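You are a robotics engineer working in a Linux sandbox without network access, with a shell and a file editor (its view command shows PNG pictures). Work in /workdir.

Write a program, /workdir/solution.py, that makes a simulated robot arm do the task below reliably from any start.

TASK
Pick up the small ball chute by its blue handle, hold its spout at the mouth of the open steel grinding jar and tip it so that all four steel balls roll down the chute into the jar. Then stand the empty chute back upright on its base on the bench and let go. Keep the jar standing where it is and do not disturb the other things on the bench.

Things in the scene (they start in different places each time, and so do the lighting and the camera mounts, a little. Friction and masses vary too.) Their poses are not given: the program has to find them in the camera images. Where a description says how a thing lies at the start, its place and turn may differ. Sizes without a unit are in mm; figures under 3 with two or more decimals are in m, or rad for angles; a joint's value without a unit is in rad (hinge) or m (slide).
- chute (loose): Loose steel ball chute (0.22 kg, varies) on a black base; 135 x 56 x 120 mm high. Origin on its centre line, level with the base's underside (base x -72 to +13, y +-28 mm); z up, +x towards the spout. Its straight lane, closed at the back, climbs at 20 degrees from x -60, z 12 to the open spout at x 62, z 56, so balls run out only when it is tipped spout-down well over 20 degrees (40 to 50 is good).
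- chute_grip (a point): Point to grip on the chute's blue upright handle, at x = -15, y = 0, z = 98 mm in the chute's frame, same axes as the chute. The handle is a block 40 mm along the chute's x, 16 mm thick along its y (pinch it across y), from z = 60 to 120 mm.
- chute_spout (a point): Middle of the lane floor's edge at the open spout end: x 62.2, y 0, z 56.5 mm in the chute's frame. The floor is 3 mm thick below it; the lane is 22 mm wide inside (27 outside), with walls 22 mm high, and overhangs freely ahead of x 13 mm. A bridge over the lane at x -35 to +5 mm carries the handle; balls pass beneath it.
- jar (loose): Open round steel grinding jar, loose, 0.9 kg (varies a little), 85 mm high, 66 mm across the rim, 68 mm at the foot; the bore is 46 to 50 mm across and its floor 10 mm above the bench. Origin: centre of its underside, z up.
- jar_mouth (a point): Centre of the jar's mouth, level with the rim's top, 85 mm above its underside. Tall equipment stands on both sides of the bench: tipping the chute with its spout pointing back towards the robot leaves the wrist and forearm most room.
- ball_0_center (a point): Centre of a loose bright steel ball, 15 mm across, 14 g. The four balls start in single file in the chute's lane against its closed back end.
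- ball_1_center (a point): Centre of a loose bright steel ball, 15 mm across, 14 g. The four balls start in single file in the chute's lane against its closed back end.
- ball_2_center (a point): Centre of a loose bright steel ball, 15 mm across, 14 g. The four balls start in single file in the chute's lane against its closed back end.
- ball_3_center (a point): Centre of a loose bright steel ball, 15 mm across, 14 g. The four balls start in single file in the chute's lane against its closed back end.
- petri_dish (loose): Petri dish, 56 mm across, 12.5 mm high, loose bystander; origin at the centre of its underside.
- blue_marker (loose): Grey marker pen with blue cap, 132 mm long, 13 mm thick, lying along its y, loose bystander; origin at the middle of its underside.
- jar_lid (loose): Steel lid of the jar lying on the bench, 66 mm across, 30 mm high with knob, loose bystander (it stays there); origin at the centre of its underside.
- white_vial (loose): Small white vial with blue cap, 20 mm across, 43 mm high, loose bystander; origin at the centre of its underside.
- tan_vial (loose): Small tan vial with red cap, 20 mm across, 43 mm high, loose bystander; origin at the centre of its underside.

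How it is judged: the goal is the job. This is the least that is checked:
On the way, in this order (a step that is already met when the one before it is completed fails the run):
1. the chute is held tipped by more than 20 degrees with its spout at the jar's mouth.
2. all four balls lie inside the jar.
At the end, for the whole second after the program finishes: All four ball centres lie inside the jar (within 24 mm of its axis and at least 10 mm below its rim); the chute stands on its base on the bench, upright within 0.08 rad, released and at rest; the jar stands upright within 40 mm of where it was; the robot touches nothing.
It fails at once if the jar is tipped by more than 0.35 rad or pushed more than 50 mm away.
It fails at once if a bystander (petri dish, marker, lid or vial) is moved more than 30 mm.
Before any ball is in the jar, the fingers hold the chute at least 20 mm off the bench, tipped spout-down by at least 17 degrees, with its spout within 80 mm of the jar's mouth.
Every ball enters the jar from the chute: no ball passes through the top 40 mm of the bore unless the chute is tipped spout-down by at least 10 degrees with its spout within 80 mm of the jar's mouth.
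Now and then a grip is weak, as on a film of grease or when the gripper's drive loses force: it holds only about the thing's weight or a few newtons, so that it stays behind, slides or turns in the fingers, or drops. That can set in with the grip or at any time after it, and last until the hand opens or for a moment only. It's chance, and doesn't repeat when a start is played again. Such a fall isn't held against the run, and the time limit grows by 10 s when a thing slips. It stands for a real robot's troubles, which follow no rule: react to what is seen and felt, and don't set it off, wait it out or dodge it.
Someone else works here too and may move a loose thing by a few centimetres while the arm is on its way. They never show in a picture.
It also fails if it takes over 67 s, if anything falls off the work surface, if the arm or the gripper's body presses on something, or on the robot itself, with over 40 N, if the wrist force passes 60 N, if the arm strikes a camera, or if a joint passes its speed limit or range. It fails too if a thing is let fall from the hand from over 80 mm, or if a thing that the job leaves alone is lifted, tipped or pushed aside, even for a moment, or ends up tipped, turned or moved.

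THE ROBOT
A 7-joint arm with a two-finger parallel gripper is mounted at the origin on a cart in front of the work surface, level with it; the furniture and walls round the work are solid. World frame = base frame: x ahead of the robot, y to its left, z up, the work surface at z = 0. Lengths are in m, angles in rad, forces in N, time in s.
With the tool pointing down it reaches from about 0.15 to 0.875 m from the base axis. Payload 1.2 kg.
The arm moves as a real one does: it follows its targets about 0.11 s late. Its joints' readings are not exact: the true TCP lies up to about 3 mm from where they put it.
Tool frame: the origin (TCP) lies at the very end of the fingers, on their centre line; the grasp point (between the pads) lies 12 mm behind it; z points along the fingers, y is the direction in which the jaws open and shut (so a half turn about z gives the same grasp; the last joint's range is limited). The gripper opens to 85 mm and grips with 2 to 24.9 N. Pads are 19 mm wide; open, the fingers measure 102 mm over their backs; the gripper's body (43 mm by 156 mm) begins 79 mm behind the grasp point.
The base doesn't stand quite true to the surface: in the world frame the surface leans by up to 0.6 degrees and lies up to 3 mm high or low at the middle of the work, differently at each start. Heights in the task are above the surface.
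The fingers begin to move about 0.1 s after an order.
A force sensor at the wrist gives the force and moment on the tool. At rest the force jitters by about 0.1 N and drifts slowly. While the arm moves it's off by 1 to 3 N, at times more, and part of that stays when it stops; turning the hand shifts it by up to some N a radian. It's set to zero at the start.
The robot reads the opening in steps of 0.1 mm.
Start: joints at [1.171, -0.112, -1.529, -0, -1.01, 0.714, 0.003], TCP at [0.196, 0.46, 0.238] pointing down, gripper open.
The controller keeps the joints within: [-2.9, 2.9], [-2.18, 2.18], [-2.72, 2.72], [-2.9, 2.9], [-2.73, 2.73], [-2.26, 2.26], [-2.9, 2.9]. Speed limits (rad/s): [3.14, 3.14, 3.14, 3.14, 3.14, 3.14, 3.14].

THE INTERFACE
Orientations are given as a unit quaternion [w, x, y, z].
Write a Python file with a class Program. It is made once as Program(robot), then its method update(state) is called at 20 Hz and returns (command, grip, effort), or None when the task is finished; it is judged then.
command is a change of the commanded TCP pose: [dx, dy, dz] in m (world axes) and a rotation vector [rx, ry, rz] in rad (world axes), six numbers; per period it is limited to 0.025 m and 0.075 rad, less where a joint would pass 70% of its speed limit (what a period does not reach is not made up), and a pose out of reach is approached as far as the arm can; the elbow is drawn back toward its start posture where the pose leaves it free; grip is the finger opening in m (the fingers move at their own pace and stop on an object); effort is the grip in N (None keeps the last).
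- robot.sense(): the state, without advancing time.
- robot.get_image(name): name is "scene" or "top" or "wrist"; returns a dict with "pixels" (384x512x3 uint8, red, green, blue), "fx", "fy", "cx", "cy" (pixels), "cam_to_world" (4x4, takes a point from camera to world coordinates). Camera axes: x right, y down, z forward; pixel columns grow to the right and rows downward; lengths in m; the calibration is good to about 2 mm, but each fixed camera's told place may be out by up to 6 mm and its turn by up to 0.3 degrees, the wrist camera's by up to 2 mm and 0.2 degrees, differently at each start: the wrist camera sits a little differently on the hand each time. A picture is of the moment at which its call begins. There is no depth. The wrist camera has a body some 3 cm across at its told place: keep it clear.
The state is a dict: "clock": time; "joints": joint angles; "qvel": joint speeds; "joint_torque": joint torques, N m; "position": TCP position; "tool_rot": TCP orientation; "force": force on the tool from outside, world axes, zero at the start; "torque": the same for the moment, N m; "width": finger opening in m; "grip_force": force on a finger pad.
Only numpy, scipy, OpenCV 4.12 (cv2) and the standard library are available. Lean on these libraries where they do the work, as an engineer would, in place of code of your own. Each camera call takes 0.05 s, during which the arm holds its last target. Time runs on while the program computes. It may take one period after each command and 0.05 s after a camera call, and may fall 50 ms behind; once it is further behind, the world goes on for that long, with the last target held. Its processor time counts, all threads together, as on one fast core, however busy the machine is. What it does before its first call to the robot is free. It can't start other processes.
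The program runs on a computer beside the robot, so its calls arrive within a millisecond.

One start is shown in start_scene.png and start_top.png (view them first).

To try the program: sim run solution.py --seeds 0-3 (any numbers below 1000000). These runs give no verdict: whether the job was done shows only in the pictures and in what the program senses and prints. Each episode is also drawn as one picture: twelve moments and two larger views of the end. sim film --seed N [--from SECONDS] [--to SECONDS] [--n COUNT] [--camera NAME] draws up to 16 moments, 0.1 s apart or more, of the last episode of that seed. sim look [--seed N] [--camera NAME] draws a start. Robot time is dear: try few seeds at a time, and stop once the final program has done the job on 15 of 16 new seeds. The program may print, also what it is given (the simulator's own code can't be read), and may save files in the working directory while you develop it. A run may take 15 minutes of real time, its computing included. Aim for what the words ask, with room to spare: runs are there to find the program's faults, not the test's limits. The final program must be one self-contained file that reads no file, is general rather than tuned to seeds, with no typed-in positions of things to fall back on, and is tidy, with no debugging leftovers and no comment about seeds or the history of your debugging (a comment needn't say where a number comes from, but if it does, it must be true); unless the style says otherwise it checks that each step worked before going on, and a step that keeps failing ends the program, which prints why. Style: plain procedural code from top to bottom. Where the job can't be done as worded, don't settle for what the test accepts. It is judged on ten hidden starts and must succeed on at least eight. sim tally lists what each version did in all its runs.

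View /workdir/start_scene.png

View /workdir/start_top.png

```bash
cd /workdir; ls -la; sim --help; sim run --help; sim look --help; sim film --help; nproc; python3 -c "import scipy,numpy;print(scipy.__version__,numpy.__version__)"; python3 -c "import matplotlib"
```

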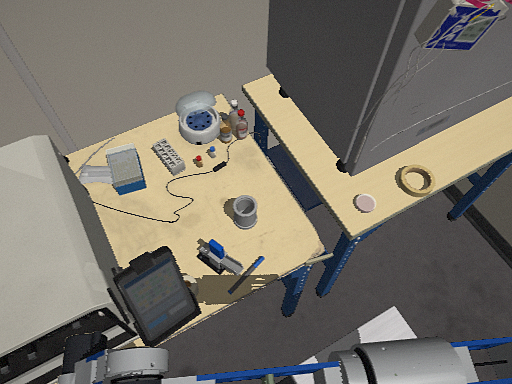

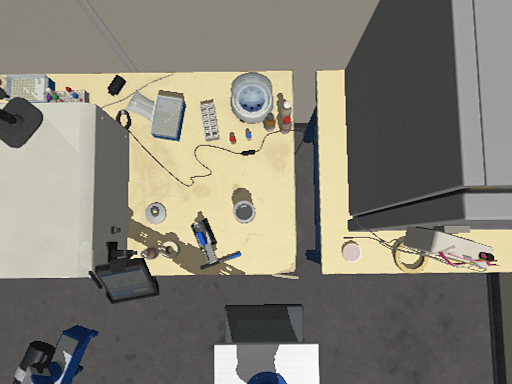

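```text
total 656
drwxr-xr-x  3 agent agent   4096 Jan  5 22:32 .
drwxr-xr-x 23 root  root    4096 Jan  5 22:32 ..
drwxr-xr-x  2 agent agent   4096 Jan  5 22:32 pics
-rw-r--r--  1 agent agent 358709 Jan  1  1970 start_scene.png
-rw-r--r--  1 agent agent 296771 Jan  1  1970 start_top.png
usage: sim [-h] {run,look,film,tally} ...

positional arguments:
  {run,look,film,tally}

options:
  -h, --help            show this help message and exit
usage: sim run [-h] [--seeds SEEDS] [--film] program

positional arguments:
  program

options:
  -h, --help     show this help message and exit
  --seeds SEEDS
  --film
usage: sim look [-h] [--seed SEED] [--camera CAMERA]

options:
  -h, --help       show this help message and exit
  --seed SEED
  --camera CAMERA
usage: sim film [-h] [--seed SEED] [--from START] [--to STOP] [--n N]
                [--camera CAMERA]

options:
  -h, --help       show this help message and exit
  --seed SEED
  --from START
  --to STOP
  --n N
  --camera CAMERA
4
1.16.1 2.3.5
Traceback (most recent call last):
  File "<string>", line 1, in <module>
    import matplotlib
ModuleNotFoundError: No module named 'matplotlib'
```

```bash
cd /workdir; mkdir -p d; cat > probe.py <<'E'
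import numpy as np, pickle, time,os
class Program:
    def __init__(s,r): s.r=r
    def update(s,st):
        im={n:s.r.get_image(n) for n in('scene','top','wrist')}
        np.set_printoptions(precision=4,suppress=True)
        print(st)
        for n,i in im.items(): print(n,{k:v for k,v in i.items() if k!='pixels'})
        f='d/start_%d.pkl'%int(abs(im['top']['cam_to_world'][0][3])*1e6)
        print(f)
        pickle.dump((st,im),open(f,'wb'))
        return None
E
time sim run probe.py --seeds 0-5; ls d pics
```

```text
seed 0: ran (1.45 s)
  peaks (forces smoothed over 0.04 s; joint_speed as a share of its limit): {'wrist_N': 0.05, 'joint_speed': 0.0}
  printed:
    {'clock': 0.0, 'joints': array([ 1.1739, -0.1079, -1.5295,  0.    , -1.0157,  0.7112,  0.0035]), 'qvel': array([-0.0032, -0.0012, -0.0028,  0.    ,  0.0042,  0.0037,  0.0004]), 'joint_torque': array([ -0.047 , -12.9247,  18.0805,  -0.532 ,   1.266 ,   0.0357,
             0.0205]), 'position': array([0.1941, 0.4592, 0.2362]), 'tool_rot': array([-0.0028, -0.5524,  0.8336, -0.0019]), 'force': array([0., 0., 0.]), 'torque': array([-0.0014, -0.0009, -0.0021]), 'grip_force': 0.0, 'width': 0.08458800000000001}
    scene {'fx': 410.4174843732567, 'fy': 410.4174843732567, 'cx': 256.1765945358903, 'cy': 189.5084784663956, 'cam_to_world': array([[-0.5029, -0.7489,  0.4317,  0.0983],
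           [-0.8641,  0.4471, -0.231 ,  0.2607],
           [-0.0201, -0.4892, -0.872 ,  1.0428],
           [ 0.    ,  0.    ,  0.    ,  1.    ]])}
    top {'fx': 439.3282613293816, 'fy': 439.3282613293816, 'cx': 254.93283316366268, 'cy': 192.27956664185317, 'cam_to_world': array([[ 0.0027, -0.9944,  0.1056,  0.4658],
           [-1.    , -0.0023,  0.004 ,  0.0322],
           [-0.0037, -0.1057, -0.9944,  1.3956],
           [ 0.    ,  0.    ,  0.    ,  1.    ]])}
    wrist {'fx': 275.4200419710866, 'fy': 275.4200419710866, 'cx': 259.3125510276755, 'cy': 192.6544663161805, 'cam_to_world': array([[ 0.9208, -0.3718, -0.1178,  0.2356],
           [-0.39  , -0.8776, -0.2786,  0.53  ],
           [ 0.0002,  0.3025, -0.9531,  0.3862],
           [ 0.    ,  0.    ,  0.    ,  1.    ]])}
    d/start_465790.pkl
seed 1: ran (1.45 s)
  peaks (forces smoothed over 0.04 s; joint_speed as a share of its limit): {'wrist_N': 0.12, 'joint_speed': 0.0}
  printed:
    {'clock': 0.0, 'joints': array([ 1.1741, -0.1079, -1.5295,  0.0001, -1.0158,  0.7113,  0.0034]), 'qvel': array([-0.0039,  0.0001,  0.0035, -0.003 ,  0.0022,  0.0015,  0.0022]), 'joint_torque': array([ -0.1266, -12.7527,  18.0804,  -0.5195,   1.3126,   0.0209,
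             0.0202]), 'position': array([0.194 , 0.4592, 0.2362]), 'tool_rot': array([-0.003 , -0.5525,  0.8335, -0.0019]), 'force': array([0., 0., 0.]), 'torque': array([ 0.0021, -0.0047,  0.0014]), 'grip_force': 0.0, 'width': 0.08458800000000001}
    scene {'fx': 410.4174843732567, 'fy': 410.4174843732567, 'cx': 256.1765945358903, 'cy': 189.5084784663956, 'cam_to_world': array([[-0.4492, -0.7756,  0.4435,  0.1229],
           [-0.8934,  0.3901, -0.2227,  0.2855],
           [-0.0003, -0.4963, -0.8682,  1.045 ],
           [ 0.    ,  0.    ,  0.    ,  1.    ]])}
    top {'fx': 439.3282613293816, 'fy': 439.3282613293816, 'cx': 254.93283316366268, 'cy': 192.27956664185317, 'cam_to_world': array([[-0.0192, -0.9971,  0.073 ,  0.4768],
           [-0.9998,  0.0187, -0.0071,  0.03  ],
           [ 0.0058, -0.0732, -0.9973,  1.3892],
           [ 0.    ,  0.    ,  0.    ,  1.    ]])}
    wrist {'fx': 275.4200419710866, 'fy': 275.4200419710866, 'cx': 259.3125510276755, 'cy': 192.6544663161805, 'cam_to_world': array([[ 0.9209, -0.3715, -0.1179,  0.2355],
           [-0.3898, -0.8777, -0.2788,  0.53  ],
           [ 0.0001,  0.3027, -0.9531,  0.3862],
           [ 0.    ,  0.    ,  0.    ,  1.    ]])}
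    d/start_476824.pkl
seed 2: ran (1.45 s)
  peaks (forces smoothed over 0.04 s; joint_speed as a share of its limit): {'wrist_N': 0.07, 'joint_speed': 0.0}
  printed:
    {'clock': 0.0, 'joints': array([ 1.1711, -0.1079, -1.5295,  0.0001, -1.0157,  0.7112,  0.0034]), 'qvel': array([ 0.002 ,  0.0009,  0.0032, -0.0031,  0.0002,  0.0025,  0.0002]), 'joint_torque': array([ -0.0287, -12.9542,  18.0344,  -0.5282,   1.2652,   0.0431,
            -0.0035]), 'position': array([0.1954, 0.4587, 0.2362]), 'tool_rot': array([-0.0028, -0.5512,  0.8343, -0.0019]), 'force': array([0., 0., 0.]), 'torque': array([ 0.0005,  0.0027, -0.0015]), 'grip_force': 0.0, 'width': 0.08458800000000001}
    scene {'fx': 410.4174843732567, 'fy': 410.4174843732567, 'cx': 256.1765945358903, 'cy': 189.5084784663956, 'cam_to_world': array([[-0.4642, -0.7674,  0.4422,  0.0916],
           [-0.8857,  0.407 , -0.2233,  0.259 ],
           [-0.0086, -0.4954, -0.8686,  1.0475],
           [ 0.    ,  0.    ,  0.    ,  1.    ]])}
    top {'fx': 439.3282613293816, 'fy': 439.3282613293816, 'cx': 254.93283316366268, 'cy': 192.27956664185317, 'cam_to_world': array([[-0.0293, -0.9941,  0.1043,  0.4491],
           [-0.9995,  0.0305,  0.0097,  0.0119],
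           [-0.0128, -0.104 , -0.9945,  1.4163],
           [ 0.    ,  0.    ,  0.    ,  1.    ]])}
    wrist {'fx': 275.4200419710866, 'fy': 275.4200419710866, 'cx': 259.3125510276755, 'cy': 192.6544663161805, 'cam_to_world': array([[ 0.9197, -0.3742, -0.1186,  0.2371],
           [-0.3926, -0.8766, -0.2783,  0.5293],
           [ 0.0002,  0.3025, -0.9531,  0.3862],
           [ 0.    ,  0.    ,  0.    ,  1.    ]])}
    d/start_449104.pkl
seed 3: ran (1.45 s)
  peaks (forces smoothed over 0.04 s; joint_speed as a share of its limit): {'wrist_N': 0.16, 'joint_speed': 0.01}
  printed:
    {'clock': 0.0, 'joints': array([ 1.1681, -0.1078, -1.5338,  0.0001, -1.0157,  0.7112,  0.0033]), 'qvel': array([ 0.0001,  0.0035, -0.004 , -0.0017, -0.01  ,  0.001 ,  0.    ]), 'joint_torque': array([  0.1115, -13.0021,  15.2901,  -0.5129,   1.2648,   0.0656,
             0.0249]), 'position': array([0.1962, 0.4568, 0.2338]), 'tool_rot': array([-0.0047, -0.55  ,  0.8351, -0.0031]), 'force': array([0., 0., 0.]), 'torque': array([-0.0014, -0.0019, -0.0029]), 'grip_force': 0.0, 'width': 0.08458800000000001}
    scene {'fx': 410.4174843732567, 'fy': 410.4174843732567, 'cx': 256.1765945358903, 'cy': 189.5084784663956, 'cam_to_world': array([[-0.4275, -0.7838,  0.4505,  0.0926],
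           [-0.904 ,  0.3672, -0.219 ,  0.2749],
           [ 0.0063, -0.5009, -0.8655,  1.045 ],
           [ 0.    ,  0.    ,  0.    ,  1.    ]])}
    top {'fx': 439.3282613293816, 'fy': 439.3282613293816, 'cx': 254.93283316366268, 'cy': 192.27956664185317, 'cam_to_world': array([[-0.0124, -0.995 ,  0.0988,  0.4528],
           [-0.9999,  0.013 ,  0.0054,  0.0173],
           [-0.0067, -0.0987, -0.9951,  1.4084],
           [ 0.    ,  0.    ,  0.    ,  1.    ]])}
    wrist {'fx': 275.4200419710866, 'fy': 275.4200419710866, 'cx': 259.3125510276755, 'cy': 192.6544663161805, 'cam_to_world': array([[ 0.9186, -0.3762, -0.121 ,  0.2384],
           [-0.3952, -0.8744, -0.2817,  0.5279],
           [ 0.0002,  0.3066, -0.9518,  0.3835],
           [ 0.    ,  0.    ,  0.    ,  1.    ]])}
    d/start_452847.pkl
seed 4: ran (1.45 s)
  peaks (forces smoothed over 0.04 s; joint_speed as a share of its limit): {'wrist_N': 0.15, 'joint_speed': 0.01}
  printed:
    {'clock': 0.0, 'joints': array([ 1.1741, -0.1078, -1.5338,  0.0029, -1.0156,  0.7112,  0.0034]), 'qvel': array([ 0.0022,  0.0015, -0.0016,  0.0034, -0.0032, -0.0126, -0.0007]), 'joint_torque': array([ -0.0834, -12.8602,  15.2711,  -0.298 ,   1.2759,   0.0546,
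            -0.0089]), 'position': array([0.1924, 0.4584, 0.2338]), 'tool_rot': array([-0.0055, -0.5526,  0.8334, -0.0019]), 'force': array([0., 0., 0.]), 'torque': array([ 0.0054, -0.0039,  0.0058]), 'grip_force': 0.0, 'width': 0.08458800000000001}
    scene {'fx': 410.4174843732567, 'fy': 410.4174843732567, 'cx': 256.1765945358903, 'cy': 189.5084784663956, 'cam_to_world': array([[-0.4742, -0.7693,  0.4281,  0.1158],
           [-0.8803,  0.4095, -0.2393,  0.2906],
           [ 0.0088, -0.4903, -0.8715,  1.0684],
           [ 0.    ,  0.    ,  0.    ,  1.    ]])}
    top {'fx': 439.3282613293816, 'fy': 439.3282613293816, 'cx': 254.93283316366268, 'cy': 192.27956664185317, 'cam_to_world': array([[-0.0328, -0.9942,  0.102 ,  0.4757],
           [-0.9994,  0.0319, -0.0105,  0.0299],
           [ 0.0072, -0.1022, -0.9947,  1.3886],
           [ 0.    ,  0.    ,  0.    ,  1.    ]])}
    wrist {'fx': 275.4200419710866, 'fy': 275.4200419710866, 'cx': 259.3125510276755, 'cy': 192.6544663161805, 'cam_to_world': array([[ 0.921 , -0.37  , -0.1219,  0.2345],
           [-0.3895, -0.8769, -0.2817,  0.5295],
           [-0.0027,  0.3069, -0.9517,  0.3834],
           [ 0.    ,  0.    ,  0.    ,  1.    ]])}
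    d/start_475659.pkl
seed 5: ran (1.45 s)
  peaks (forces smoothed over 0.04 s; joint_speed as a share of its limit): {'wrist_N': 0.06, 'joint_speed': 0.0}
  printed:
    {'clock': 0.0, 'joints': array([ 1.174 , -0.1079, -1.5295,  0.0001, -1.0157,  0.7112,  0.0035]), 'qvel': array([-0.0014, -0.0033,  0.0016, -0.0002, -0.0009, -0.0018, -0.0021]), 'joint_torque': array([ -0.0403, -12.9905,  18.0481,  -0.6106,   1.2492,   0.0402,
             0.0297]), 'position': array([0.194 , 0.4593, 0.2362]), 'tool_rot': array([-0.0029, -0.5524,  0.8336, -0.0018]), 'force': array([0., 0., 0.]), 'torque': array([-0.0005,  0.0012,  0.002 ]), 'grip_force': 0.0, 'width': 0.08458800000000001}
    scene {'fx': 410.4174843732567, 'fy': 410.4174843732567, 'cx': 256.1765945358903, 'cy': 189.5084784663956, 'cam_to_world': array([[-0.4614, -0.7552,  0.4656,  0.1052],
           [-0.8871,  0.4004, -0.2297,  0.2852],
           [-0.0129, -0.519 , -0.8547,  1.0415],
           [ 0.    ,  0.    ,  0.    ,  1.    ]])}
    top {'fx': 439.3282613293816, 'fy': 439.3282613293816, 'cx': 254.93283316366268, 'cy': 192.27956664185317, 'cam_to_world': array([[-0.0198, -0.9933,  0.1135,  0.4422],
           [-0.9998,  0.0204,  0.0045,  0.0155],
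           [-0.0068, -0.1133, -0.9935,  1.4141],
           [ 0.    ,  0.    ,  0.    ,  1.    ]])}
    wrist {'fx': 275.4200419710866, 'fy': 275.4200419710866, 'cx': 259.3125510276755, 'cy': 192.6544663161805, 'cam_to_world': array([[ 0.9208, -0.3717, -0.1178,  0.2356],
           [-0.3899, -0.8777, -0.2787,  0.53  ],
           [ 0.0002,  0.3025, -0.9531,  0.3862],
           [ 0.    ,  0.    ,  0.    ,  1.    ]])}
    d/start_442198.pkl
6 run
d:
start_442198.pkl
start_449104.pkl
start_452847.pkl
start_465790.pkl
start_475659.pkl
start_476824.pkl

pics:

real	0m11.445s
user	0m0.027s
sys	0m0.008s
```

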